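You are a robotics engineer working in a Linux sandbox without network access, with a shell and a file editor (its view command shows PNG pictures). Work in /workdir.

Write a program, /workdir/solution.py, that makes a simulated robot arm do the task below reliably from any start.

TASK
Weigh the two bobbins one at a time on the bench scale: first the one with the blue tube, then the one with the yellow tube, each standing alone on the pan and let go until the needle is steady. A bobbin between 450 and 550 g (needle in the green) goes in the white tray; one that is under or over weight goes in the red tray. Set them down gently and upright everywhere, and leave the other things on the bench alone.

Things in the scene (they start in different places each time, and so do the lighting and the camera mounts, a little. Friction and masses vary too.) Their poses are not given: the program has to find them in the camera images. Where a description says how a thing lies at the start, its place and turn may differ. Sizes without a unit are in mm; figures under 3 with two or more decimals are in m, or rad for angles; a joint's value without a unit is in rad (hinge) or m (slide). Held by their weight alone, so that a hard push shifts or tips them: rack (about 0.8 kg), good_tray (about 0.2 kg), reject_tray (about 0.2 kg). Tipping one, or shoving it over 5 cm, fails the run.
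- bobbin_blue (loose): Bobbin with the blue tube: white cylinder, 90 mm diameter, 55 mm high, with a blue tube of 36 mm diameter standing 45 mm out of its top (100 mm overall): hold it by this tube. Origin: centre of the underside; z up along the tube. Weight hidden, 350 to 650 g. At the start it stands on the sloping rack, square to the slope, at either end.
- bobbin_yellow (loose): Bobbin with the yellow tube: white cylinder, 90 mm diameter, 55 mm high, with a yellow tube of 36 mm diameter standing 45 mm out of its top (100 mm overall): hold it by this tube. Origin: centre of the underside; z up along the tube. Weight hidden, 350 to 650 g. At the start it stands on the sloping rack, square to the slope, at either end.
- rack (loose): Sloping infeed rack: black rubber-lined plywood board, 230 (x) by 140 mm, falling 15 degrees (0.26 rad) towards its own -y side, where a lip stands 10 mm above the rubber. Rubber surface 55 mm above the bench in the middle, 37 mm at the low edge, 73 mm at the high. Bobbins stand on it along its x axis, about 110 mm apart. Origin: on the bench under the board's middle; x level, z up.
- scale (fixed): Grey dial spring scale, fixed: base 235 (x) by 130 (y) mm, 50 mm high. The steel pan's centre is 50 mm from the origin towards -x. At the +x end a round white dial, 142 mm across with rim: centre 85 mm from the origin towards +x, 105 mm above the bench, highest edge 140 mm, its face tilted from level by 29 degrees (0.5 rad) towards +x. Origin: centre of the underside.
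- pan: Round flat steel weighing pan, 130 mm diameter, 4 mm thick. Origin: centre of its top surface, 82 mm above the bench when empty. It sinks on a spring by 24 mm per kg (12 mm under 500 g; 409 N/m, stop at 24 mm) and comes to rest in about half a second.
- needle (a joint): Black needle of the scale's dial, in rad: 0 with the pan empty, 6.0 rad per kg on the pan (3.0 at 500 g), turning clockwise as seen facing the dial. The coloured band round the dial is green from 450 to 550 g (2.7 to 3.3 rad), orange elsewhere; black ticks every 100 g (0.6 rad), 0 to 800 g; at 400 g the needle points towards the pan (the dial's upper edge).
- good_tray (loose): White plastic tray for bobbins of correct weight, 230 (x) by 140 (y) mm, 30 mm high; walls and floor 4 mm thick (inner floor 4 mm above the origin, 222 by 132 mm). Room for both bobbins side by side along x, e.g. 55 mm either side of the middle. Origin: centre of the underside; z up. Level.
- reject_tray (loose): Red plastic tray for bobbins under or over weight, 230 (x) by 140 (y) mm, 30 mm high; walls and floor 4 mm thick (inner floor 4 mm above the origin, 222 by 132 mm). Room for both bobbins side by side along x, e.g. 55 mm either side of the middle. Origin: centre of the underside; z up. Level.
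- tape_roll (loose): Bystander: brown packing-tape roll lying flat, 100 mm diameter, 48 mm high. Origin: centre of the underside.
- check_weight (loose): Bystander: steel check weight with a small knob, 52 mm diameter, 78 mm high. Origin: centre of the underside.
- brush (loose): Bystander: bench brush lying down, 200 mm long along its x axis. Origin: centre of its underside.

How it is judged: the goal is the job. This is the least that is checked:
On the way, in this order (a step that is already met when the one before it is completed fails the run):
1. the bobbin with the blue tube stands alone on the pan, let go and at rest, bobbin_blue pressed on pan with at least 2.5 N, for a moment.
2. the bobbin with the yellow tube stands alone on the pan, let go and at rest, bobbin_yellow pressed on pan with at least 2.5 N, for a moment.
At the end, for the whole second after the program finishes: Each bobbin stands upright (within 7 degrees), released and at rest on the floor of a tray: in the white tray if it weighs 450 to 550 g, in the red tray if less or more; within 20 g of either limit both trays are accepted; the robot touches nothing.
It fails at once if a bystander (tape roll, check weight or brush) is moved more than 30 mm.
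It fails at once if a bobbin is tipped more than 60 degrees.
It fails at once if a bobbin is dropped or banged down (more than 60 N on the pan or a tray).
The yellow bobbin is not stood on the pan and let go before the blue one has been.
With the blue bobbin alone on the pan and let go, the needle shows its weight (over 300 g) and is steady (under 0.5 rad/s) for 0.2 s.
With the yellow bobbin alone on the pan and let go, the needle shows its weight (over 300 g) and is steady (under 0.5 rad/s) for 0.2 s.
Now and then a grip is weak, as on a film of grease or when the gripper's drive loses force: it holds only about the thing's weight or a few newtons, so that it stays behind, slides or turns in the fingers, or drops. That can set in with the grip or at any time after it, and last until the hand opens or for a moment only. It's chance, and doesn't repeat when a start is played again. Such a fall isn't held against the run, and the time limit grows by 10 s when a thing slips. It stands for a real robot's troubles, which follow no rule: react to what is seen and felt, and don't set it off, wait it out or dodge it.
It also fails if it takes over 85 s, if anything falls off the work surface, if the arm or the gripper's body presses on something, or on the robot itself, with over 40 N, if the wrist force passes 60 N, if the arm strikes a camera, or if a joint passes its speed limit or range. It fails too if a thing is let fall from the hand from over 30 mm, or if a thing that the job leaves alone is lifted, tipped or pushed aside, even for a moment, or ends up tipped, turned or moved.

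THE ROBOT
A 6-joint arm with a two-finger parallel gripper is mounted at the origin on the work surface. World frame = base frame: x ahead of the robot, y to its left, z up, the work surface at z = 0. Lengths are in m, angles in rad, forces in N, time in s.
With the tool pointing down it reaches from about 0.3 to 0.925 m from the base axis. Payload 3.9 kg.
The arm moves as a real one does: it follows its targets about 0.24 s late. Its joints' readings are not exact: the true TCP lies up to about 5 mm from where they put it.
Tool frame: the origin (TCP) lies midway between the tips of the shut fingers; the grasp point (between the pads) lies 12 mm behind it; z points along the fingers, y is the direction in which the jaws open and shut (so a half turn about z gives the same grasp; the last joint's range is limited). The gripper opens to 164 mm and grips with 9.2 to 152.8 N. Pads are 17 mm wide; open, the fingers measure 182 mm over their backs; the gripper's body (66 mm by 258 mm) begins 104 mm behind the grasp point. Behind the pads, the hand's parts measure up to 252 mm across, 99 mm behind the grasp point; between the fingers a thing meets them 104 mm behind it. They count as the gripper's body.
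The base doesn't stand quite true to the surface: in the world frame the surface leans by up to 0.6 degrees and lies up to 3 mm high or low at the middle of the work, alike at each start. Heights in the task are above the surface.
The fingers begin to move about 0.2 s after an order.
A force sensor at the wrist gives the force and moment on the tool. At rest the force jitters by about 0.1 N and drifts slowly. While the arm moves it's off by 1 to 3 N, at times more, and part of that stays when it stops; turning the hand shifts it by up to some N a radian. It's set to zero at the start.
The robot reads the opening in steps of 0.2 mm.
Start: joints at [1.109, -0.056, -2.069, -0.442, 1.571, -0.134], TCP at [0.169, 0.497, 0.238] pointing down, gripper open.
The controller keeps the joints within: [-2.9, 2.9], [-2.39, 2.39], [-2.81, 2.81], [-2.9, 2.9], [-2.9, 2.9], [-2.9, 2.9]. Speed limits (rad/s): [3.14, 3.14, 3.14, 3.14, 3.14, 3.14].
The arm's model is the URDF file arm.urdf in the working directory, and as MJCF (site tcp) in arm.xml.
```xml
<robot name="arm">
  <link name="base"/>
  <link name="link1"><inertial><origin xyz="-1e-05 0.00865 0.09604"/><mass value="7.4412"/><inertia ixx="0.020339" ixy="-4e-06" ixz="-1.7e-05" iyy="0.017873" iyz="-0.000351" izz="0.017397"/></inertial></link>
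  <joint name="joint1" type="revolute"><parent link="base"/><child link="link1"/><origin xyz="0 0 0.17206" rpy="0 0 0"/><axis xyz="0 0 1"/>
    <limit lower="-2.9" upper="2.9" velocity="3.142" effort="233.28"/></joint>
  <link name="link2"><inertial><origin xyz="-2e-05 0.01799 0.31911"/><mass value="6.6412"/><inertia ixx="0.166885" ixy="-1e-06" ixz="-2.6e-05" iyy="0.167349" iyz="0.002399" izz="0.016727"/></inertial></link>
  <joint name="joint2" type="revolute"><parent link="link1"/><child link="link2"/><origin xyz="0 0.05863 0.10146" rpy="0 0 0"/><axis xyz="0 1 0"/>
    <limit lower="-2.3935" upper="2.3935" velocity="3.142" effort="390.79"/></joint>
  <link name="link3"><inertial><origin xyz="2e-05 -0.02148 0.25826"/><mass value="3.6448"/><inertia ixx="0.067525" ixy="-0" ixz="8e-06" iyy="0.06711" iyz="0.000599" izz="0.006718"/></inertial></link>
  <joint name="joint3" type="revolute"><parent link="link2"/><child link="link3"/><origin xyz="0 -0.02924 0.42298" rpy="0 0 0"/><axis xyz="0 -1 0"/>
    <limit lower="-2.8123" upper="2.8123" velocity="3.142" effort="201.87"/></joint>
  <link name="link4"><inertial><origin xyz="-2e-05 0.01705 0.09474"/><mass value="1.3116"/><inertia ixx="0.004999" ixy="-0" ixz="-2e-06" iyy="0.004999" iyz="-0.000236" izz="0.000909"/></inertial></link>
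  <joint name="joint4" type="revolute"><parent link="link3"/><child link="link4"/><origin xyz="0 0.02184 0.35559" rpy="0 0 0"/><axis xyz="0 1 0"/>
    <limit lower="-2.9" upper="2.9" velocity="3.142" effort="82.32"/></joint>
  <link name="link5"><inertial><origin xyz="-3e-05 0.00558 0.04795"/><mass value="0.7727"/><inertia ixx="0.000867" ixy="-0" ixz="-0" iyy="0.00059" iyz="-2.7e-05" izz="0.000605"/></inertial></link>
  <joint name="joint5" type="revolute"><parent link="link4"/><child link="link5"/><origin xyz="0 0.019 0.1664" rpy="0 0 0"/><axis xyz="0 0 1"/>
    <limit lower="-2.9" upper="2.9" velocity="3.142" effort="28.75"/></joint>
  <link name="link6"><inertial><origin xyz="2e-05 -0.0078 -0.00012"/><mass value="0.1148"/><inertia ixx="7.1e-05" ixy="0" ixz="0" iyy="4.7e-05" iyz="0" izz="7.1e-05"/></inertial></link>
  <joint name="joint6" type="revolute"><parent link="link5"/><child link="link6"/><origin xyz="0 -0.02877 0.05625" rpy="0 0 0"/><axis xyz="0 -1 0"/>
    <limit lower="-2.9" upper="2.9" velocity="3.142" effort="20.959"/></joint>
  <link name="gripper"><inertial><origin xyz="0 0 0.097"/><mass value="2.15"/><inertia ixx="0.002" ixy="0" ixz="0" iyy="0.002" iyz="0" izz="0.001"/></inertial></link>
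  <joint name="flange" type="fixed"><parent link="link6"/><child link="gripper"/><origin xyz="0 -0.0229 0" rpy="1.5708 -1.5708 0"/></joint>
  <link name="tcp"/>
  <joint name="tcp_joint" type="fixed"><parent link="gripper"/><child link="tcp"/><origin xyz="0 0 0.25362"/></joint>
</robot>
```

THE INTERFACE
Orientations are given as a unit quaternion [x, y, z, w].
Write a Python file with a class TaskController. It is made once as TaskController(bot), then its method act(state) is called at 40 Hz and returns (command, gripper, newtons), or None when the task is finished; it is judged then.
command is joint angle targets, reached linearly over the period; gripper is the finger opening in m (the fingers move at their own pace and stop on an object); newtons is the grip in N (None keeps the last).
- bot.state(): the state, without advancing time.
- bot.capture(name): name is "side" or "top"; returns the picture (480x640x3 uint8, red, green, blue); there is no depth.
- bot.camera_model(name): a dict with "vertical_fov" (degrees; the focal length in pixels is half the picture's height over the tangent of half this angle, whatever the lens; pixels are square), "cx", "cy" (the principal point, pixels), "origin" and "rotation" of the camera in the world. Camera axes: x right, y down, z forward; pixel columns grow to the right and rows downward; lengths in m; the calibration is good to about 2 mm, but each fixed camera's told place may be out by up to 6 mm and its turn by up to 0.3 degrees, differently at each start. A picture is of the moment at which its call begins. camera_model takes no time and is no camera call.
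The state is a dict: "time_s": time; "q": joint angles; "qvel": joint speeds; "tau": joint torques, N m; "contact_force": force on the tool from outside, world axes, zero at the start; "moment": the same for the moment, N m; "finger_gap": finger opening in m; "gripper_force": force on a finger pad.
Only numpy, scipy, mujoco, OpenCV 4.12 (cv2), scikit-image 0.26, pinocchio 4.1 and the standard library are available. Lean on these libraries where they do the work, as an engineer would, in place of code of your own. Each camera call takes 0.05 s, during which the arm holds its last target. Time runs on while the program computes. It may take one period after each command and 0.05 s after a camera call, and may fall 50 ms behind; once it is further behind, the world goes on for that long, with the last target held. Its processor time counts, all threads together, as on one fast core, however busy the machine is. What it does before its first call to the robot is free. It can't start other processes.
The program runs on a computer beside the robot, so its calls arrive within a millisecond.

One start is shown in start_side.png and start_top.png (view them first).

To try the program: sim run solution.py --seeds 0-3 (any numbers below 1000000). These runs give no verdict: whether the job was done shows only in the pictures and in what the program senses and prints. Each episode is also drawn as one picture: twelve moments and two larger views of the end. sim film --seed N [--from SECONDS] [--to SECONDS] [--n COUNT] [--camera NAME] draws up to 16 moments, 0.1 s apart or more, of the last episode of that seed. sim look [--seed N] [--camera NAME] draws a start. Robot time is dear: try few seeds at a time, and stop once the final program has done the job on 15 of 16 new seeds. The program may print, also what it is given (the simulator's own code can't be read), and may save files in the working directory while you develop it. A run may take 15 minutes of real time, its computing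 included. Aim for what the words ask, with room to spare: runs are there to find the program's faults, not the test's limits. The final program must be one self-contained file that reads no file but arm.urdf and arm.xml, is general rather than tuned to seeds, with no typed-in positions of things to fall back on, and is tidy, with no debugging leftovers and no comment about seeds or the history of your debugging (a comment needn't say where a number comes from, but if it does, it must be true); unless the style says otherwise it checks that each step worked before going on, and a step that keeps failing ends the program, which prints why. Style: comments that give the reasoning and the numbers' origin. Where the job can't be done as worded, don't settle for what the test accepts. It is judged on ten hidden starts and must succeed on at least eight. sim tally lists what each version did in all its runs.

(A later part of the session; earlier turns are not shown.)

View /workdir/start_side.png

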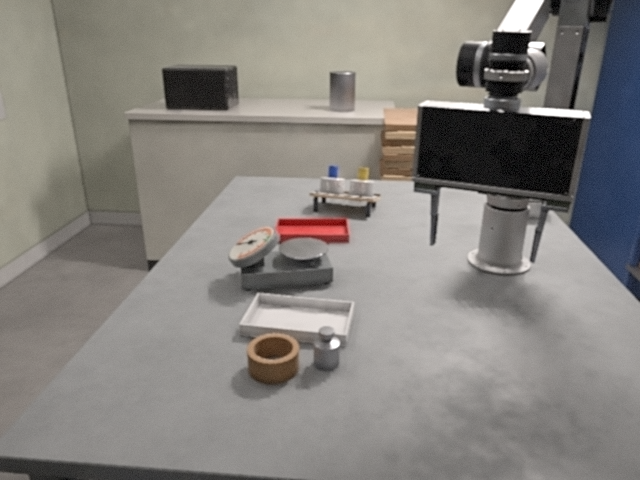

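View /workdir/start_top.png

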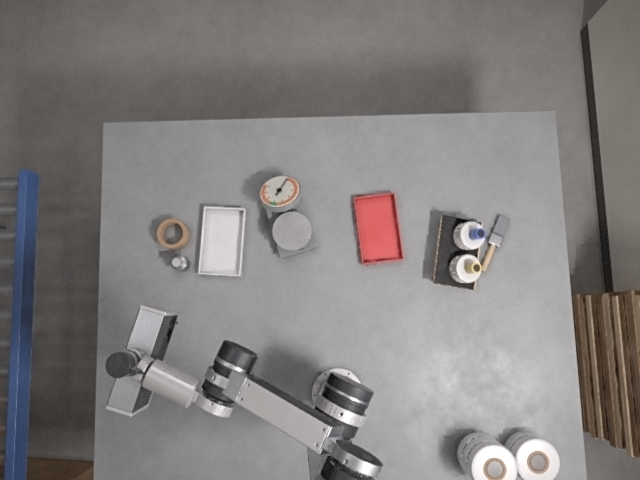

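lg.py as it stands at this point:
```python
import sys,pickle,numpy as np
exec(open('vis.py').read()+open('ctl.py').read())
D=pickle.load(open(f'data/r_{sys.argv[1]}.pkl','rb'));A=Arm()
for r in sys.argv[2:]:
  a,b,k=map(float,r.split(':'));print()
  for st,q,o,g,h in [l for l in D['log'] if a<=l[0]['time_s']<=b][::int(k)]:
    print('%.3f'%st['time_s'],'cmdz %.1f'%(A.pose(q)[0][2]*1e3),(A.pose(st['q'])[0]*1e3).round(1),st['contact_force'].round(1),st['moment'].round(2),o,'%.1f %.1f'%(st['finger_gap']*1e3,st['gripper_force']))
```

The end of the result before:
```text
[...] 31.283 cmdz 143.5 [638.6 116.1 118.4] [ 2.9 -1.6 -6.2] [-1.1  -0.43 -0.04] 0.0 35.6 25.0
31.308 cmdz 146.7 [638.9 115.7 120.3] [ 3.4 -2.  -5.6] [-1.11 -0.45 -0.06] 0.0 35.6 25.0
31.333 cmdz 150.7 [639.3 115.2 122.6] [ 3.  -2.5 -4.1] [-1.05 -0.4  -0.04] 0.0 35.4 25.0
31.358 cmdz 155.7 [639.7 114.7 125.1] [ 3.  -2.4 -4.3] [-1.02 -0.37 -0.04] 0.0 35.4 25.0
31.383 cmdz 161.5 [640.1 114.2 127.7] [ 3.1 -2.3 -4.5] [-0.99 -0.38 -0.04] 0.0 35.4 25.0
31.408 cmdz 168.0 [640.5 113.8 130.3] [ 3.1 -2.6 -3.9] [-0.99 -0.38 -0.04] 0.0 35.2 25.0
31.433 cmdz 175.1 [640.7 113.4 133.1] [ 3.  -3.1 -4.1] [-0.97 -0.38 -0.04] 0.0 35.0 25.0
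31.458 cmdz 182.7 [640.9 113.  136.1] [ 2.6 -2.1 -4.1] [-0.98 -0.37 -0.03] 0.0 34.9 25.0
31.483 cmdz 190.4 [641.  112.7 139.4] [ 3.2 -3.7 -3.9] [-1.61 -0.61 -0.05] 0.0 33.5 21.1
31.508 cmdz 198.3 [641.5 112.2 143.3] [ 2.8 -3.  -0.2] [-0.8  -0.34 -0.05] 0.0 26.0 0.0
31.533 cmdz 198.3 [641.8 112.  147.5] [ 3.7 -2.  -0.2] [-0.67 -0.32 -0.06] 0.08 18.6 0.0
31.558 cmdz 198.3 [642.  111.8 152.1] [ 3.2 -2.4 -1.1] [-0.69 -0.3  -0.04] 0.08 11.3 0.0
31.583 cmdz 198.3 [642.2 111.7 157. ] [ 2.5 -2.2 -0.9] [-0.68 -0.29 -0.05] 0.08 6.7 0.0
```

```bash
cd /workdir; sim run dev.py --seeds 1-6 | grep -v "offset \[\|dial 0\|drawn"
```

```text
seed 1: ran (41.97 s, 1.84 s of it while the program computed)
  peaks (forces smoothed over 0.04 s; joint_speed as a share of its limit): {'wrist_N': 7.24, 'joint_speed': 0.5}
  printed:
    tag 3bd3e
      0.0 s  blue on rack at [-58.7 -18.1  -0. ] q 1.14
      0.0 s  yellow on rack at [ 54.8 -18.   -0. ] q 1.21
      5.4 s  grip gap 0.0356 force 25.0 F [-3.6 -1.6 -1. ]
     10.0 s  touch at -7.6 mm, xy [ 0.53 -0.03]
     11.7 s  blue on pan at [-1.2 -1.  -0. ] q 0.88
     12.0 s  blue weighs 369 g: red tray
     15.2 s  grip gap 0.0356 force 25.0 F [-2.5 -0.6 -0. ]
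     19.4 s  touch at -2.1 mm, xy [ 0.65 -0.23]
     21.2 s  blue on red at [-52.6  -0.2  -0. ] q 1.04
     25.3 s  grip gap 0.0356 force 25.0 F [-3.1  0.  -0.5]
     29.7 s  touch at -5.7 mm, xy [ 0.53 -0.03]
     31.4 s  yellow on pan at [ 0.2 -2.3 -0. ] q 0.92
     31.7 s  yellow weighs 543 g: white tray
     34.9 s  grip gap 0.0356 force 25.0 F [-2.  -0.2  0.3]
     38.9 s  touch at 1.0 mm, xy [0.41 0.19]
     40.5 s  yellow on white at [-0.   0.6 -0. ] q 0.46
     40.5 s  done
seed 2: ran (46.7 s, 2.12 s of it while the program computed)
  peaks (forces smoothed over 0.04 s; joint_speed as a share of its limit): {'wrist_N': 8.22, 'joint_speed': 0.53}
  printed:
    tag a7a86
      0.0 s  blue on rack at [ 57.6 -19.5  -0. ] q 1.09
      0.0 s  yellow on rack at [-58.  -17.2   0. ] q 1.18
      6.0 s  grip gap 0.0356 force 25.0 F [-0.9 -2.3 -0.6]
      9.6 s  touch at -7.2 mm, xy [ 0.55 -0.1 ]
     11.3 s  blue on pan at [ 2.6 -0.6 -0. ] q 0.88
     11.7 s  blue weighs 481 g: white tray
     14.9 s  grip gap 0.0356 force 25.0 F [-1.4 -0.4  0.1]
     15.5 s  blue slipped
     17.4 s  blue on pan at [ 1.4 -1.9 -0. ] q 0.88
     20.5 s  grip gap 0.0356 force 25.0 F [-1.2  0.1 -0.1]
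     24.5 s  touch at 2.2 mm, xy [ 0.5  -0.41]
     26.1 s  blue on white at [50.2 -5.9 -0. ] q 0.76
     30.1 s  grip gap 0.0356 force 25.0 F [-1.2  1.   1.9]
     33.9 s  touch at -6.7 mm, xy [ 0.55 -0.1 ]
     35.6 s  yellow on pan at [-1.7 -7.7 -0. ] q 0.95
     35.9 s  yellow weighs 612 g: red tray
     39.1 s  grip gap 0.0356 force 25.0 F [-1.3 -0.2  0.1]
     43.6 s  touch at -0.0 mm, xy [0.59 0.31]
     45.3 s  yellow on red at [ 3.  -0.8  0. ] q 1.03
     45.3 s  done
seed 3: ran (42.96 s, 1.91 s of it while the program computed)
  peaks (forces smoothed over 0.04 s; joint_speed as a share of its limit): {'wrist_N': 8.15, 'joint_speed': 0.64}
  printed:
    tag f4323
      0.0 s  blue on rack at [-53.6 -20.5  -0. ] q 1.05
      0.0 s  yellow on rack at [ 54.8 -20.8  -0. ] q 1.10
      5.8 s  grip gap 0.0356 force 24.9 F [ 0.3 -1.1  0.3]
      9.9 s  touch at -7.7 mm, xy [ 0.43 -0.19]
     11.5 s  blue on pan at [ 2.9 -4.2 -0. ] q 0.86
     11.8 s  blue weighs 413 g: red tray
     15.0 s  grip gap 0.0356 force 25.0 F [-0.1 -1.3 -0.3]
     20.3 s  touch at -4.7 mm, xy [0.47 0.24]
     22.0 s  blue on red at [57.1 -2.6 -0. ] q 0.97
     25.9 s  grip gap 0.0356 force 24.9 F [-0.1 -0.3  2.1]
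     30.0 s  touch at -6.7 mm, xy [ 0.43 -0.19]
     31.6 s  yellow on pan at [ 3.9 -9.8 -0. ] q 0.93
     31.9 s  yellow weighs 596 g: red tray
     35.1 s  grip gap 0.0356 force 25.0 F [ 0.1 -1.  -0.1]
     39.7 s  touch at 0.5 mm, xy [0.36 0.23]
     41.6 s  yellow on red at [-50.9  -1.   -0. ] q 1.04
     41.6 s  done
seed 4: ran (48.13 s, 2.0 s of it while the program computed)
  peaks (forces smoothed over 0.04 s; joint_speed as a share of its limit): {'wrist_N': 7.72, 'joint_speed': 0.34}
  printed:
    tag b7ee2
      0.0 s  blue on rack at [ 55.3 -18.5  -0. ] q 1.01
      0.0 s  yellow on rack at [-59.4 -17.9  -0. ] q 1.18
      5.6 s  grip gap 0.0356 force 25.0 F [ 1.  -0.5  0.3]
     10.2 s  touch at -6.1 mm, xy [ 0.56 -0.03]
     11.9 s  blue on pan at [ 0.5 -2.  -0. ] q 0.64
     12.3 s  blue weighs 414 g: red tray
     15.6 s  grip gap 0.0356 force 25.0 F [-0.2  2.   0.2]
     16.1 s  blue slipped
     18.1 s  blue on pan at [-0.2 -3.8 -0. ] q 0.73
     21.3 s  grip gap 0.0356 force 25.0 F [-0.4  2.2  0.3]
     26.0 s  touch at -3.4 mm, xy [0.65 0.16]
     27.7 s  blue on red at [-54.9   1.2  -0. ] q 0.89
     31.1 s  grip gap 0.0356 force 25.0 F [ 0.8 -0.2  0. ]
     35.4 s  touch at -8.7 mm, xy [ 0.56 -0.03]
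     37.1 s  yellow on pan at [ 0.2 -1.8 -0. ] q 0.69
     37.5 s  yellow weighs 556 g: red tray
     40.8 s  grip gap 0.0356 force 25.0 F [ 0.   2.9 -0.1]
     44.9 s  touch at 0.6 mm, xy [0.55 0.17]
     46.8 s  yellow on red at [50.8  1.  -0. ] q 0.97
     46.8 s  done
seed 5: ran (43.38 s, 1.75 s of it while the program computed)
  peaks (forces smoothed over 0.04 s; joint_speed as a share of its limit): {'wrist_N': 12.24, 'joint_speed': 0.55}
  printed:
    tag 47a65
      0.0 s  blue on rack at [-55.8 -17.9   0. ] q 1.06
      0.0 s  yellow on rack at [ 57.4 -18.8  -0. ] q 1.15
      6.3 s  grip gap 0.0363 force 24.4 F [2.4 0.2 3.3]
     11.4 s  touch at -12.1 mm, xy [0.55 0.11]
     13.1 s  blue on pan at [ 0.5  1.1 -0. ] q 0.81
     13.4 s  blue weighs 559 g: red tray
     16.7 s  grip gap 0.0356 force 25.0 F [ 2.2 -1.6  0.1]
     20.4 s  touch at 3.5 mm, xy [ 0.51 -0.1 ]
     22.1 s  blue on red at [53.2 -2.4 -0. ] q 1.07
     25.9 s  grip gap 0.0356 force 25.0 F [ 2.1 -3.4 -0.9]
     30.8 s  touch at -13.1 mm, xy [0.55 0.11]
     32.5 s  yellow on pan at [ 1.7  0.3 -0. ] q 0.86
     32.8 s  yellow weighs 482 g: white tray
     36.0 s  grip gap 0.0356 force 25.0 F [ 2.2 -0.6  0.1]
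     40.4 s  touch at -1.6 mm, xy [0.53 0.36]
     42.0 s  yellow on white at [ 0.5  0.4 -0. ] q 0.61
     42.0 s  done
seed 6: ran (4.6 s, 1.85 s of it while the program computed)
  peaks (forces smoothed over 0.04 s; joint_speed as a share of its limit): {'wrist_N': 5.82, 'joint_speed': 1.02}
  printed:
    tag 4569c
      0.0 s  blue on rack at [ 51.8 -21.2  -0. ] q 0.89
      0.0 s  yellow on rack at [-55.  -19.9  -0. ] q 0.99
    Stopped at 3.3 s: [ 0.572 -0.09   0.189] is out of reach.
6 run
```

```bash
cd /workdir; cat > t4.py <<'E'
import sys,pickle,glob,numpy as np
exec(open('vis.py').read()+open('ctl.py').read())
A=Arm();T=[]
for tag in sys.argv[1:]:
    D=pickle.load(open(f'data/r_{tag}.pkl','rb'));cam=Camera(D['cam']['top']);off=np.zeros(2);print(tag)
    ts=np.array([l[0]['time_s'] for l in D['log']])
    for i,(n,st,im) in enumerate(D['shots']):
        if n!='top':continue
        pic=Picture(cam,im);p,R=A.pose(st['q'])
        off,q=find_hand(pic,p,R,off,.024 if i==0 else .006)
        print(' %.1f'%st['time_s'],p.round(2),'%.2f'%R[2,2],(off*1e3).round(1),round(q,2))
        if i in(0,1,2,5,6,8,9,12):
            o=cam.project(p+R@[0,0,-.2]).astype(int)-[62,40];k=3.8
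            v=cv2.warpAffine(im[:,:,::-1],np.array([[k,0,-o[0]*k],[0,k,-o[1]*k]],float),(470,300),flags=cv2.INTER_CUBIC)
            for z in(HAND_TOP,HAND_BOTTOM):
                for a in cam.project(rectangle(HAND_X,HAND_Y,-z)@R.T+p+np.r_[off,0]): cv2.circle(v,tuple(((a-o)*k).round().astype(int)),2,(0,0,255),-1)
            cv2.putText(v,'%.1f'%st['time_s'],(5,20),0,.6,(0,255,255));T.append(v)
cv2.imwrite('m.png',np.vstack([np.hstack(T[i:i+4]) for i in range(0,len(T)-3,4)]))
E
python t4.py a7a86 f4323 47a65
```

View /workdir/m.png

```text
a7a86
 0.0 [0.17 0.5  0.24] -1.00 [6.9 4. ] 0.52
 4.0 [0.55 0.05 0.17] -0.97 [11.2  0.9] 0.44
 7.5 [ 0.54 -0.09  0.19] -1.00 [10.2  1.2] 0.4
 11.3 [ 0.39 -0.1   0.2 ] -1.00 [10.5  0.9] 0.47
 11.4 [ 0.38 -0.1   0.2 ] -1.00 [10.4  1. ] 0.48
 11.7 [ 0.38 -0.1   0.2 ] -1.00 [10.9  2.2] 0.47
 13.0 [ 0.54 -0.1   0.2 ] -1.00 [10.4  1.6] 0.4
 17.4 [ 0.54 -0.25  0.29] -1.00 [10.1 -2.2] 0.4
 18.6 [ 0.54 -0.1   0.2 ] -1.00 [10.3  1.7] 0.4
 22.6 [ 0.49 -0.41  0.12] -1.00 [11.5  3. ] 0.36
 26.1 [ 0.37 -0.41  0.13] -1.00 [7.8 6.4] 0.4
 28.1 [0.44 0.08 0.17] -0.97 [9.8 8.6] 0.48
 31.8 [ 0.54 -0.1   0.19] -1.00 [10.3  1.4] 0.4
 35.6 [ 0.38 -0.1   0.2 ] -1.00 [10.9  2. ] 0.49
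 35.6 [ 0.38 -0.1   0.2 ] -1.00 [10.5  1. ] 0.5
 35.9 [ 0.38 -0.1   0.2 ] -1.00 [10.3  0.4] 0.48
 37.2 [ 0.53 -0.11  0.2 ] -1.00 [10.4  2.4] 0.4
 41.5 [0.58 0.31 0.12] -1.00 [8.1 3.3] 0.49
 45.3 [0.43 0.31 0.13] -1.00 [8.3 3.8] 0.6
f4323
 0.0 [0.17 0.5  0.24] -1.00 [ 1.7 -2.4] 0.44
 3.8 [ 0.45 -0.04  0.17] -0.97 [ 3.  -4.7] 0.52
 7.8 [ 0.43 -0.19  0.2 ] -1.00 [ 0.5 -3.9] 0.46
 11.5 [ 0.31 -0.19  0.2 ] -1.00 [0.2 1.5] 0.46
 11.5 [ 0.31 -0.19  0.2 ] -1.00 [0.1 1.7] 0.47
 11.8 [ 0.3  -0.19  0.2 ] -1.00 [-0.1  1.8] 0.45
 13.1 [ 0.43 -0.19  0.2 ] -1.00 [0.5 2. ] 0.46
 17.7 [0.46 0.25 0.12] -1.00 [ 0.9 -2.6] 0.53
 22.0 [0.32 0.25 0.13] -1.00 [ 2.9 -3.2] 0.47
 23.9 [ 0.56 -0.04  0.17] -0.97 [ 4.1 -3.4] 0.43
 27.9 [ 0.43 -0.19  0.2 ] -1.00 [0.8 2.6] 0.46
 31.6 [ 0.31 -0.19  0.2 ] -1.00 [0.1 2. ] 0.46
 31.6 [ 0.31 -0.19  0.2 ] -1.00 [-0.1  2.2] 0.47
 31.9 [ 0.3  -0.19  0.2 ] -1.00 [0.5 1.9] 0.47
 33.1 [ 0.43 -0.2   0.2 ] -1.00 [ 3.4 -5.8] 0.5
 37.6 [0.36 0.24 0.12] -1.00 [ 2.7 -3. ] 0.54
 41.6 [0.23 0.31 0.13] -1.00 [ 2.7 -2.8] 0.42
47a65
 0.0 [0.17 0.5  0.24] -1.00 [1.1 2.6] 0.63
 4.3 [ 0.36 -0.36  0.17] -0.97 [0.8 6.5] 0.34
 9.1 [0.55 0.1  0.2 ] -1.00 [ 1.4 -0.1] 0.43
 13.1 [0.42 0.19 0.19] -1.00 [2.2 0.2] 0.47
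 13.2 [0.42 0.19 0.19] -1.00 [2.3 0.5] 0.49
 13.4 [0.41 0.19 0.19] -1.00 [2.5 0.9] 0.49
 14.8 [0.55 0.11 0.2 ] -1.00 [2.2 0.7] 0.41
 18.6 [ 0.51 -0.1   0.12] -1.00 [1.9 1.4] 0.5
 22.1 [ 0.38 -0.02  0.14] -1.00 [1.8 1.3] 0.42
 24.0 [ 0.47 -0.38  0.17] -0.97 [1.  5.9] 0.34
 28.4 [0.55 0.11 0.2 ] -1.00 [ 1.5 -0.7] 0.43
 32.5 [0.42 0.19 0.19] -1.00 [2.9 0.8] 0.48
 32.5 [0.42 0.19 0.19] -1.00 [2.4 0.7] 0.49
 32.8 [0.41 0.19 0.19] -1.00 [2.2 0.4] 0.5
 34.1 [0.55 0.11 0.2 ] -1.00 [2.3 0.2] 0.41
 38.1 [0.53 0.36 0.12] -1.00 [3.2 0.9] 0.47
 42.0 [0.38 0.36 0.13] -1.00 [1.6 2.3] 0.54
```

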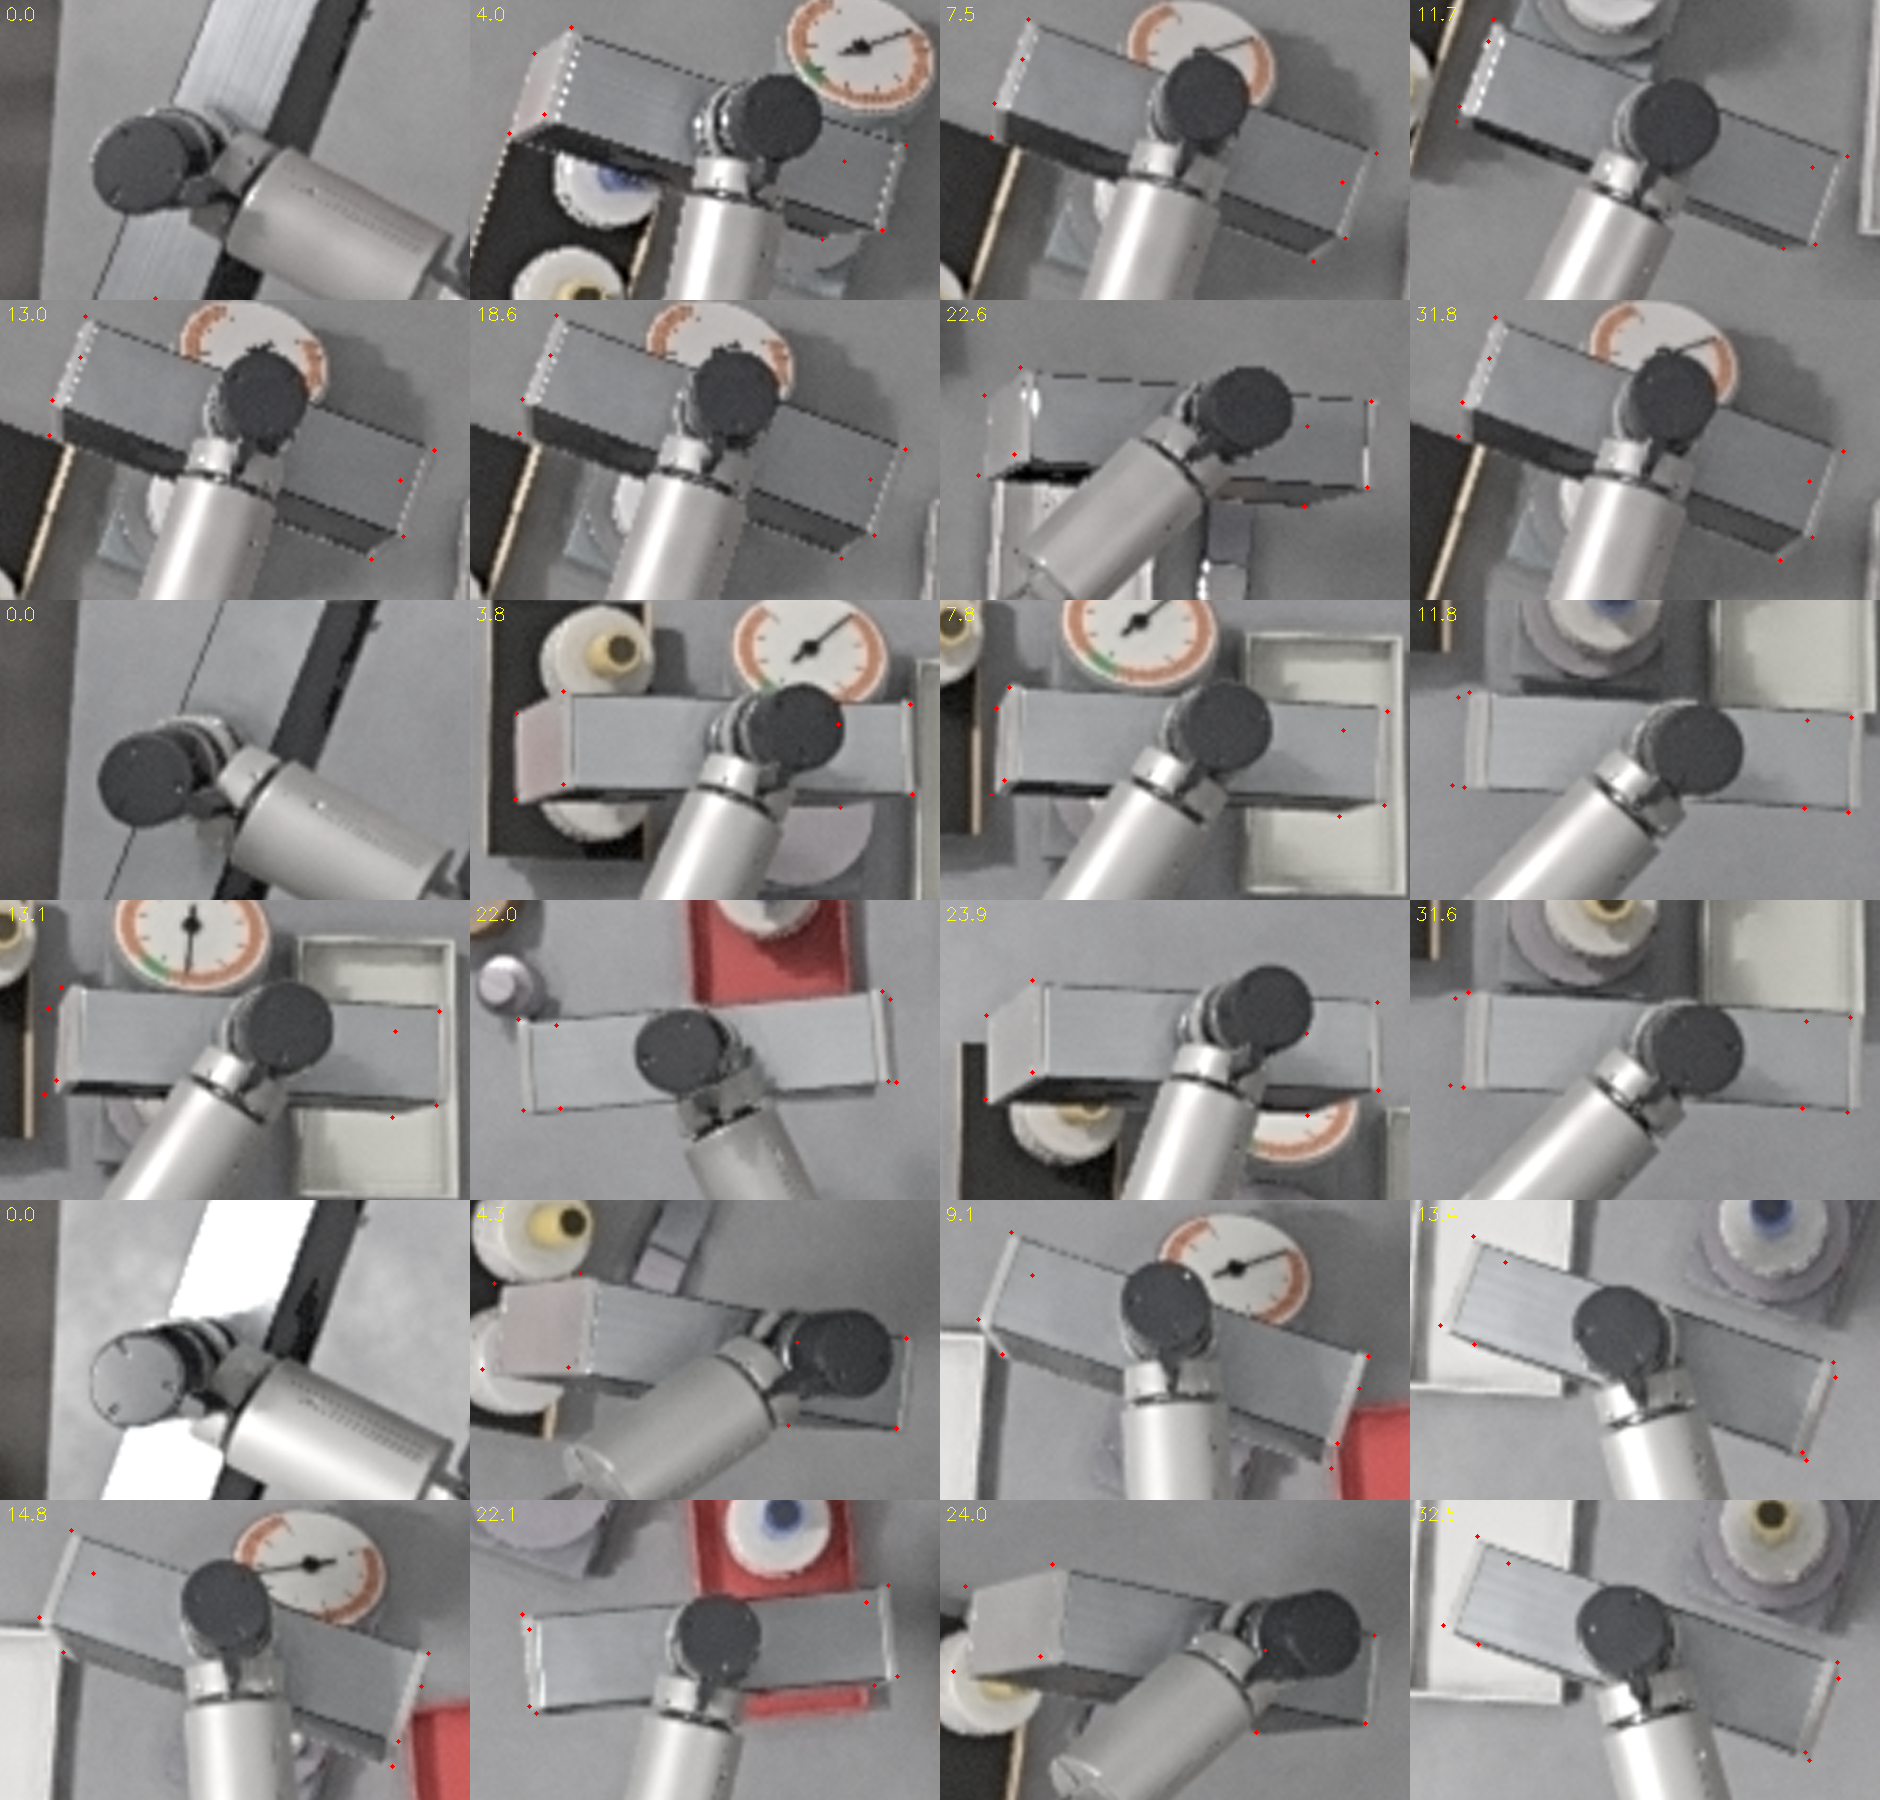

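```bash
cd /workdir; cat > t5.py <<'E'
import sys,pickle,glob,numpy as np
exec(open('vis.py').read()+open('ctl.py').read())
A=Arm();S=[]
for f in sorted(glob.glob('data/r_*.pkl')):
    D=pickle.load(open(f,'rb'));cam=Camera(D['cam']['top']);L=[];last=-9
    for i,(n,st,im) in enumerate(D['shots']):
        if st['time_s']-last<1 or np.abs(st['qvel']).max()>.1: continue
        last=st['time_s']
        pic=Picture(cam,im);p,R=A.pose(st['q'])
        if i==0: off,_=find_hand(pic,p,R,np.zeros(2),.024)
        L.append((pic,p,R,find_hand(pic,p,R,off,.006)[0]))
    if len(L)>3:S.append(L)
pickle.dump(S,open('data/S.pkl','wb'))
for z1,z2,r in[(.36,.34,.028),(.372,.35,.028),(.372,.372,.028),(.372,.35,.0295),(.38,.355,.028),(.366,.342,.028),(.366,.342,.027),(.366,.32,.028)]:
    cap=np.vstack([circle(r,-z1),circle(r,-z2)]);res=[];Q=[];dd=[]
    for L in S:
        o=[]
        for pic,p,R,off in L:
            f=lambda u:-pic.edge(pic.light,cap@R.T+p+np.r_[u,0],40,40)
            u,q=maximise(f,best_shift(f,off,.008,.004),[.002]*2);o.append(u);Q.append(q);dd.append(u-off)
        res+=list(o-np.median(o,0))
    print(z1,z2,r,'spread',(np.abs(res).mean(0)*1e3).round(2),(np.abs(res).max(0)*1e3).round(1),'q',np.mean(Q).round(3),'vs box',(np.median(dd,0)*1e3).round(1))
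E
python t5.py
```

```text
0.36 0.34 0.028 spread [0.88 1.35] [5.6 7.6] q 0.485 vs box [ 0.1 -1. ]
0.372 0.35 0.028 spread [0.65 0.71] [3.1 5.1] q 0.488 vs box [-1.3 -0.5]
0.372 0.372 0.028 spread [0.73 1.04] [5.8 7.8] q 0.438 vs box [-2.  -0.5]
0.372 0.35 0.0295 spread [1.18 1.42] [6.2 5.6] q 0.432 vs box [-3.  -0.3]
0.38 0.355 0.028 spread [0.85 1.5 ] [5.5 9.7] q 0.483 vs box [-2.6  0.3]
0.366 0.342 0.028 spread [0.67 0.8 ] [3.8 3.8] q 0.491 vs box [-0.5 -0.6]
0.366 0.342 0.027 spread [0.68 0.91] [4.9 5.8] q 0.471 vs box [-0.2 -0.7]
0.366 0.32 0.028 spread [0.88 0.83] [4.1 4.4] q 0.447 vs box [-1.3 -0.6]
```

```bash
cd /workdir; cat > t6.py <<'E'
import sys,pickle,glob,numpy as np
exec(open('vis.py').read()+open('ctl.py').read())
S=pickle.load(open('data/S.pkl','rb'))
def mk(pic,p,R,wc,wb,wr,z1=.369,z2=.346,r=.028,ey=.1255):
    cap=np.vstack([circle(r,-z1),circle(r,-z2)])@R.T+p
    top=rectangle(HAND_X,HAND_Y,-HAND_TOP)@R.T+p; box=np.vstack([top,rectangle(HAND_X,HAND_Y,-HAND_BOTTOM)@R.T+p])
    ends=np.array([[[x,s*(ey+d),-HAND_TOP] for x in np.linspace(-.028,.028,10) for s in(-1,1)] for d in(0,-.006,.006)])@R.T+p
    def f(u):
        s=np.r_[u,0];t=-wc*pic.edge(pic.light,cap+s,40,40)
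        if wb:t+=wb*np.mean(np.arctan(np.abs([pic.steps(pic.light,k+s,120) for k in(top,box)])/30))*2/np.pi
        if wr:
            e=pic.at(pic.light,ends+s);t+=wr*np.mean(np.arctan((e[0]-e[1:])/25))*2/np.pi
        return t
    return f
for w in[(1,0,0),(1,1,0),(1,1,.5),(1,2,.5),(.5,1,.3)]:
    res=[];Q=[]
    for L in S:
        o=[]
        for pic,p,R,off in L:
            f=mk(pic,p,R,*w);u,q=maximise(f,best_shift(f,off,.009,.003),[.0015]*2);o.append(u);Q.append(q)
        res+=list(o-np.median(o,0))
        if w==(1,1,.5):print((np.array(o).T*1e3).round(1))
    print(w,'spread',(np.abs(res).mean(0)*1e3).round(2),(np.abs(res).max(0)*1e3).round(1),'q',np.mean(Q).round(3),np.min(Q))
E
python t6.py
```

```text
(1, 0, 0) spread [0.62 0.62] [2.9 2.8] q 0.49 0.3831157386302948
(1, 1, 0) spread [0.65 0.67] [4.1 2.6] q 0.93 0.7704389095306396
[[-5.3 -3.  -4.4 -3.9 -4.1 -4.2 -5.  -4.  -4.  -4.  -3. ]
 [10.7 10.8 10.6 10.3 10.8 11.5 11.  11.  10.2 11.  11.6]]
[[ 1.  -1.3  1.2  1.9  1.2  1.  -0.7  1.1  1.6  1.1  0.8]
 [ 2.4  2.2  0.1  0.6  0.4  0.8  2.   0.3  0.6  0.3  1.3]]
[[5.4 5.4 6.  5.8 5.9 6.  4.2 4.8 4.7 5.9 5.5 6.  4.8]
 [4.5 3.2 3.5 4.4 3.7 3.6 1.1 2.9 2.6 3.6 4.5 3.7 0.8]]
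[[6.  7.3 9.9 9.4 9.9 9.9 7.7 7.6 9.8 6.6 9.7 8. ]
 [2.4 2.7 0.7 0.  1.7 1.5 0.7 3.1 1.1 0.7 0.9 4.3]]
[[-1.4 -3.1 -3.8 -1.8 -3.6 -3.7 -3.5 -2.5 -3.7 -1.9 -3.7 -3. ]
 [ 2.1 -0.  -0.5  0.3 -0.7 -0.7 -0.7  0.4 -0.8  0.5 -0.7 -0.1]]
[[ 1.3  1.7  0.7  0.5  0.7  0.9  1.1  0.6  0.5  0.6]
 [-3.1 -3.6 -3.8 -4.9 -4.2 -2.7 -2.7 -3.6 -4.9 -4.2]]
(1, 1, 0.5) spread [0.64 0.67] [2.7 3. ] q 1.145 0.9344050884246826
(1, 2, 0.5) spread [0.67 0.68] [3.6 3.3] q 1.6 1.2596009969711304
(0.5, 1, 0.3) spread [0.67 0.66] [3.7 3.2] q 0.823 0.6463897824287415
```

```bash
cd /workdir; python lg.py a7a86 14.7:15.55:1; python lg.py b7ee2 15.4:16.15:1; python - <<'E'
import pickle,glob,numpy as np
for f in glob.glob('data/r_*.pkl'):
    D=pickle.load(open(f,'rb')); g=[];out=[]
    for st,q,o,gr,h in D['log']:
        if h:g.append((st['time_s'],st['finger_gap']*1e3,st['gripper_force']))
        elif g: g=np.array(g);out.append('%.1f+%.1f gap %.1f-%.1f F %.1f-%.1f'%(g[0,0],g[-1,0]-g[0,0],g[:,1].min(),g[:,1].max(),g[:,2].min(),g[:,2].max()));g=[]
    print(f,*out,sep='\n   ')
E
```

```text

14.717 cmdz 137.0 [539.4 -98.1 137.1] [-1.1 -0.4  0. ] [ 0.01 -0.03 -0.02] 0.0 41.8 0.0
14.742 cmdz 137.0 [539.4 -98.1 137.1] [-1.4 -0.4  0.2] [ 0.02 -0.01 -0.01] 0.0 38.1 0.0
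14.767 cmdz 137.0 [539.4 -98.1 137.1] [-1.8 -1.1  0.8] [-0.37  0.1  -0.01] 0.0 35.6 25.1
14.792 cmdz 137.0 [539.4 -98.1 137.1] [-1.6 -0.9  0.1] [-0.24  0.06 -0.02] 0.0 35.6 25.0
14.817 cmdz 137.0 [539.4 -98.1 137.1] [-1.4 -0.6  0.1] [-0.2   0.04 -0.01] 0.0 35.6 25.0
14.842 cmdz 137.0 [539.4 -98.1 137.1] [-1.3 -0.6  0. ] [-0.18  0.03 -0.01] 0.0 35.6 25.0
14.867 cmdz 137.0 [539.4 -98.1 137.1] [-1.3 -0.4  0.1] [-0.15  0.02 -0.01] 0.0 35.6 25.0
14.892 cmdz 137.0 [539.4 -98.1 137.1] [-1.4 -0.2  0.1] [-0.13  0.02 -0.  ] 0.0 35.6 25.0
14.917 cmdz 137.1 [539.4 -98.1 137.1] [-1.4 -0.4  0.1] [-0.12  0.   -0.01] 0.0 35.6 25.0
14.942 cmdz 137.8 [539.4 -98.2 137.1] [-1.2 -0.3  0.1] [-0.11  0.01 -0.01] 0.0 35.6 25.0
14.967 cmdz 139.4 [539.4 -98.1 137.1] [-1.1  0.9 -0. ] [ 0.18 -0.08 -0.01] 0.0 35.6 25.0
14.992 cmdz 141.9 [539.4 -98.1 137.1] [-1.2  0.4  0.2] [ 0.15 -0.05 -0.01] 0.0 35.6 25.0
15.017 cmdz 145.1 [539.4 -98.1 137.1] [-1.2  0.3 -0. ] [ 0.15 -0.06 -0.02] 0.0 35.6 25.0
15.042 cmdz 148.8 [539.4 -98.1 137.1] [-1.1  0.4  0.3] [ 0.17 -0.06 -0.01] 0.0 35.6 25.0
15.067 cmdz 152.5 [539.3 -98.1 137.1] [ 0.3 -0.7 -0. ] [-0.1  -0.39 -0.  ] 0.0 35.6 25.0
15.092 cmdz 156.0 [539.  -98.  137.2] [-0.9 -0.5 -1.4] [-0.12 -0.27 -0.01] 0.0 35.6 25.0
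15.117 cmdz 159.0 [538.6 -97.9 137.6] [-1.2 -0.5 -2.3] [-0.07 -0.2  -0.01] 0.0 35.6 25.0
15.142 cmdz 161.7 [538.3 -97.8 138.4] [-0.9 -0.4 -3. ] [-0.05 -0.14 -0.02] 0.0 35.6 25.0
15.167 cmdz 164.2 [538.1 -97.8 139.7] [-1.5 -0.2 -3.9] [-0.03 -0.12 -0.01] 0.0 35.6 25.0
15.192 cmdz 166.9 [538.1 -97.8 141.4] [-1.4  0.2 -4.2] [ 0.04 -0.05 -0.02] 0.0 35.6 25.0
15.217 cmdz 170.2 [538.1 -97.8 143.4] [-1.4  0.3 -4.1] [ 0.07  0.02 -0.02] 0.0 35.6 25.0
15.242 cmdz 174.4 [538.2 -97.8 145.6] [-2.1  0.  -3.4] [ 0.06  0.02 -0.02] 0.0 35.6 25.0
15.267 cmdz 179.5 [538.4 -97.9 148. ] [-2.1 -0.2 -3.3] [ 0.06  0.   -0.02] 0.0 35.6 25.0
15.292 cmdz 185.3 [538.6 -97.9 150.6] [-1.7 -0.2 -2.6] [ 0.07 -0.02 -0.02] 0.0 35.6 25.0
15.317 cmdz 191.7 [538.7 -98.  153.2] [-1.8  0.  -2.4] [ 0.1  -0.03 -0.02] 0.0 35.6 25.0
15.342 cmdz 198.4 [538.8 -98.  156. ] [-1.4  0.2 -2.9] [ 0.11 -0.04 -0.02] 0.0 35.4 25.0
15.367 cmdz 205.4 [538.8 -98.  159. ] [-1.6  0.7 -3.2] [ 0.14 -0.05 -0.02] 0.0 35.4 25.0
15.392 cmdz 212.3 [538.9 -98.  162.2] [-1.9 -0.3 -3.6] [ 0.14 -0.04 -0.01] 0.0 35.2 25.0
15.417 cmdz 219.0 [538.9 -98.  165.9] [-1.1 -0.2 -3.7] [ 0.15 -0.04 -0.02] 0.0 34.9 25.0
15.442 cmdz 225.2 [538.9 -98.  169.9] [-2.1  1.1 -1.3] [ 0.31  0.07 -0.01] 0.0 33.1 10.4
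15.467 cmdz 225.2 [539.2 -98.1 174.4] [-1.8 -0.6 -1.1] [ 0.04 -0.02 -0.02] 0.08 25.7 0.0
15.492 cmdz 225.2 [539.4 -98.2 179.3] [-1.8 -0.5 -0.5] [ 0.01 -0.03 -0.02] 0.08 18.2 0.0
15.517 cmdz 225.2 [539.7 -98.3 184.5] [-1.5 -0.9 -0.2] [ 0.02 -0.03 -0.02] 0.08 11.2 0.0
15.542 cmdz 225.2 [540.  -98.4 189.7] [-1.6 -0.6  0.4] [ 0.02 -0.04 -0.02] 0.08 6.5 0.0

15.400 cmdz 137.0 [568.5 -34.6 137.1] [0.6 5.1 0.5] [ 0.78 -0.06 -0.02] 0.0 38.1 1.0
15.425 cmdz 137.0 [568.5 -34.5 137.1] [-0.5  0.7 -0.3] [-0.39  0.08 -0.02] 0.0 35.6 25.2
15.450 cmdz 137.0 [568.5 -34.5 137.1] [-0.3  2.3  0.3] [-0.15  0.04 -0.02] 0.0 35.6 25.0
15.475 cmdz 137.0 [568.5 -34.5 137.1] [-0.2  2.1  0.2] [-0.18  0.05 -0.03] 0.0 35.6 25.0
15.500 cmdz 137.0 [568.5 -34.5 137.1] [-0.2  1.9  0.1] [-0.19  0.04 -0.02] 0.0 35.6 25.0
15.525 cmdz 137.0 [568.5 -34.5 137.1] [-0.1  1.8  0.3] [-0.17  0.05 -0.03] 0.0 35.6 25.0
15.550 cmdz 137.0 [568.5 -34.5 137.1] [-0.2  1.9  0.2] [-0.17  0.04 -0.03] 0.0 35.6 25.0
15.575 cmdz 137.1 [568.5 -34.5 137.1] [-0.2  2.   0.2] [-0.18  0.05 -0.03] 0.0 35.6 25.0
15.600 cmdz 137.8 [568.5 -34.5 137.1] [-0.2  1.9  0.2] [-0.17  0.04 -0.02] 0.0 35.6 25.0
15.625 cmdz 139.4 [568.5 -34.5 137.1] [-0.1  2.7 -0. ] [ 0.2  -0.   -0.02] 0.0 35.6 17.0
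15.650 cmdz 141.9 [568.5 -34.5 137.1] [0.  2.8 0.1] [ 0.21  0.   -0.02] 0.0 35.8 13.4
15.675 cmdz 145.1 [568.5 -34.5 137.1] [0.  2.8 0.4] [ 0.21 -0.   -0.02] 0.0 35.8 12.3
15.700 cmdz 148.8 [568.5 -34.5 137.1] [0.  2.8 0.1] [ 0.2  -0.01 -0.02] 0.0 35.8 12.0
15.725 cmdz 152.5 [568.4 -34.5 137.1] [1.8 1.8 0. ] [ 0.02 -0.37 -0.01] 0.0 35.8 11.9
15.750 cmdz 156.0 [568.1 -34.4 137.2] [ 0.8  2.2 -1.3] [ 0.04 -0.28 -0.01] 0.0 35.8 11.8
15.775 cmdz 159.0 [567.7 -34.3 137.6] [ 0.6  1.9 -2.1] [ 0.03 -0.17 -0.03] 0.0 35.8 11.8
15.800 cmdz 161.7 [567.4 -34.3 138.4] [-0.1  2.1 -2.7] [-0.04 -0.07 -0.01] 0.0 35.8 11.8
15.825 cmdz 164.2 [567.2 -34.3 139.7] [-0.5  1.8 -2.9] [-0.09  0.01 -0.02] 0.0 35.8 11.8
15.850 cmdz 166.9 [567.2 -34.3 141.4] [-0.3  1.8 -2.1] [-0.    0.01 -0.02] 0.0 35.8 11.8
15.875 cmdz 170.2 [567.3 -34.3 143.5] [ 0.2  2.8 -1.7] [ 0.28  0.02 -0.02] 0.0 35.8 11.8
15.900 cmdz 174.4 [567.5 -34.3 145.8] [-0.2  2.4 -1.5] [ 0.23  0.02 -0.02] 0.0 35.8 11.8
15.925 cmdz 179.5 [567.7 -34.3 148.2] [ 0.2  2.7 -1.5] [ 0.26  0.01 -0.02] 0.0 35.8 11.8
15.950 cmdz 185.3 [567.9 -34.4 150.8] [ 0.1  2.7 -2.1] [ 0.27  0.   -0.02] 0.0 35.8 11.8
15.975 cmdz 191.7 [568.  -34.4 153.5] [-0.1  3.  -1.6] [ 0.26  0.   -0.03] 0.0 35.6 11.8
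16.000 cmdz 198.4 [568.1 -34.4 156.3] [-0.2  2.4 -1.7] [ 0.28 -0.   -0.01] 0.0 35.6 11.8
16.025 cmdz 205.4 [568.1 -34.4 159.2] [-0.5  2.6 -2.7] [ 0.28  0.01 -0.02] 0.0 35.6 11.8
16.050 cmdz 212.3 [568.2 -34.4 162.5] [-1.   2.7 -2.9] [ 0.28  0.01 -0.02] 0.0 35.4 11.8
16.075 cmdz 219.0 [568.2 -34.4 166.1] [-0.8  2.4 -2.5] [ 0.29  0.02 -0.02] 0.0 34.9 11.6
16.100 cmdz 225.2 [568.3 -34.5 170.2] [-0.2  1.7 -1.8] [ 0.05 -0.01 -0.03] 0.0 29.4 0.0
16.125 cmdz 225.2 [568.4 -34.5 174.6] [ 0.1  2.3 -2. ] [ 0.11 -0.   -0.03] 0.08 21.9 0.0
16.150 cmdz 225.2 [568.6 -34.5 179.5] [-0.1  2.6 -0.9] [ 0.12 -0.01 -0.02] 0.08 14.5 0.0
data/r_500a4.pkl
   5.2+4.4 gap 35.6-35.6 F 24.9-25.0
   14.7+0.5 gap 33.3-35.8 F 1.7-25.0
   20.2+5.1 gap 35.6-35.6 F 25.0-25.0
   31.0+0.5 gap 26.0-35.6 F 0.0-25.0
   36.7+4.4 gap 35.6-35.6 F 25.0-25.0
   46.2+4.7 gap 35.6-35.6 F 25.0-25.0
data/r_3bd3e.pkl
   5.4+4.5 gap 35.6-35.6 F 24.9-25.0
   15.2+4.3 gap 35.6-35.6 F 25.0-25.0
   25.3+4.4 gap 35.6-35.6 F 25.0-25.0
   34.9+4.0 gap 35.6-35.6 F 24.9-25.0
data/r_47a65.pkl
   6.3+5.1 gap 36.1-36.3 F 24.2-24.5
   16.7+3.7 gap 35.6-35.6 F 25.0-25.0
   25.9+4.8 gap 35.6-35.6 F 25.0-25.0
   36.0+4.3 gap 35.6-35.6 F 25.0-25.0
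data/r_a7a86.pkl
   6.0+3.6 gap 35.6-35.6 F 25.0-25.0
   14.9+0.5 gap 33.1-35.6 F 10.4-25.0
   20.5+4.0 gap 35.6-35.6 F 25.0-25.0
   30.1+3.8 gap 35.6-35.6 F 25.0-25.0
   39.1+4.4 gap 35.6-35.6 F 25.0-25.0
data/r_4569c.pkl
data/r_f4323.pkl
   5.8+4.1 gap 35.6-35.6 F 24.9-25.0
   15.0+5.2 gap 35.6-35.6 F 25.0-25.0
   25.9+4.1 gap 35.6-35.6 F 24.9-25.0
   35.1+4.5 gap 35.6-35.6 F 25.0-25.0
data/r_b7ee2.pkl
   5.6+4.5 gap 35.6-35.6 F 25.0-25.0
   15.6+0.5 gap 29.4-35.8 F 0.0-25.0
   21.3+4.6 gap 35.6-35.6 F 25.0-25.0
   31.1+4.2 gap 35.6-35.6 F 25.0-25.0
   40.8+4.1 gap 35.6-35.6 F 25.0-25.0
```

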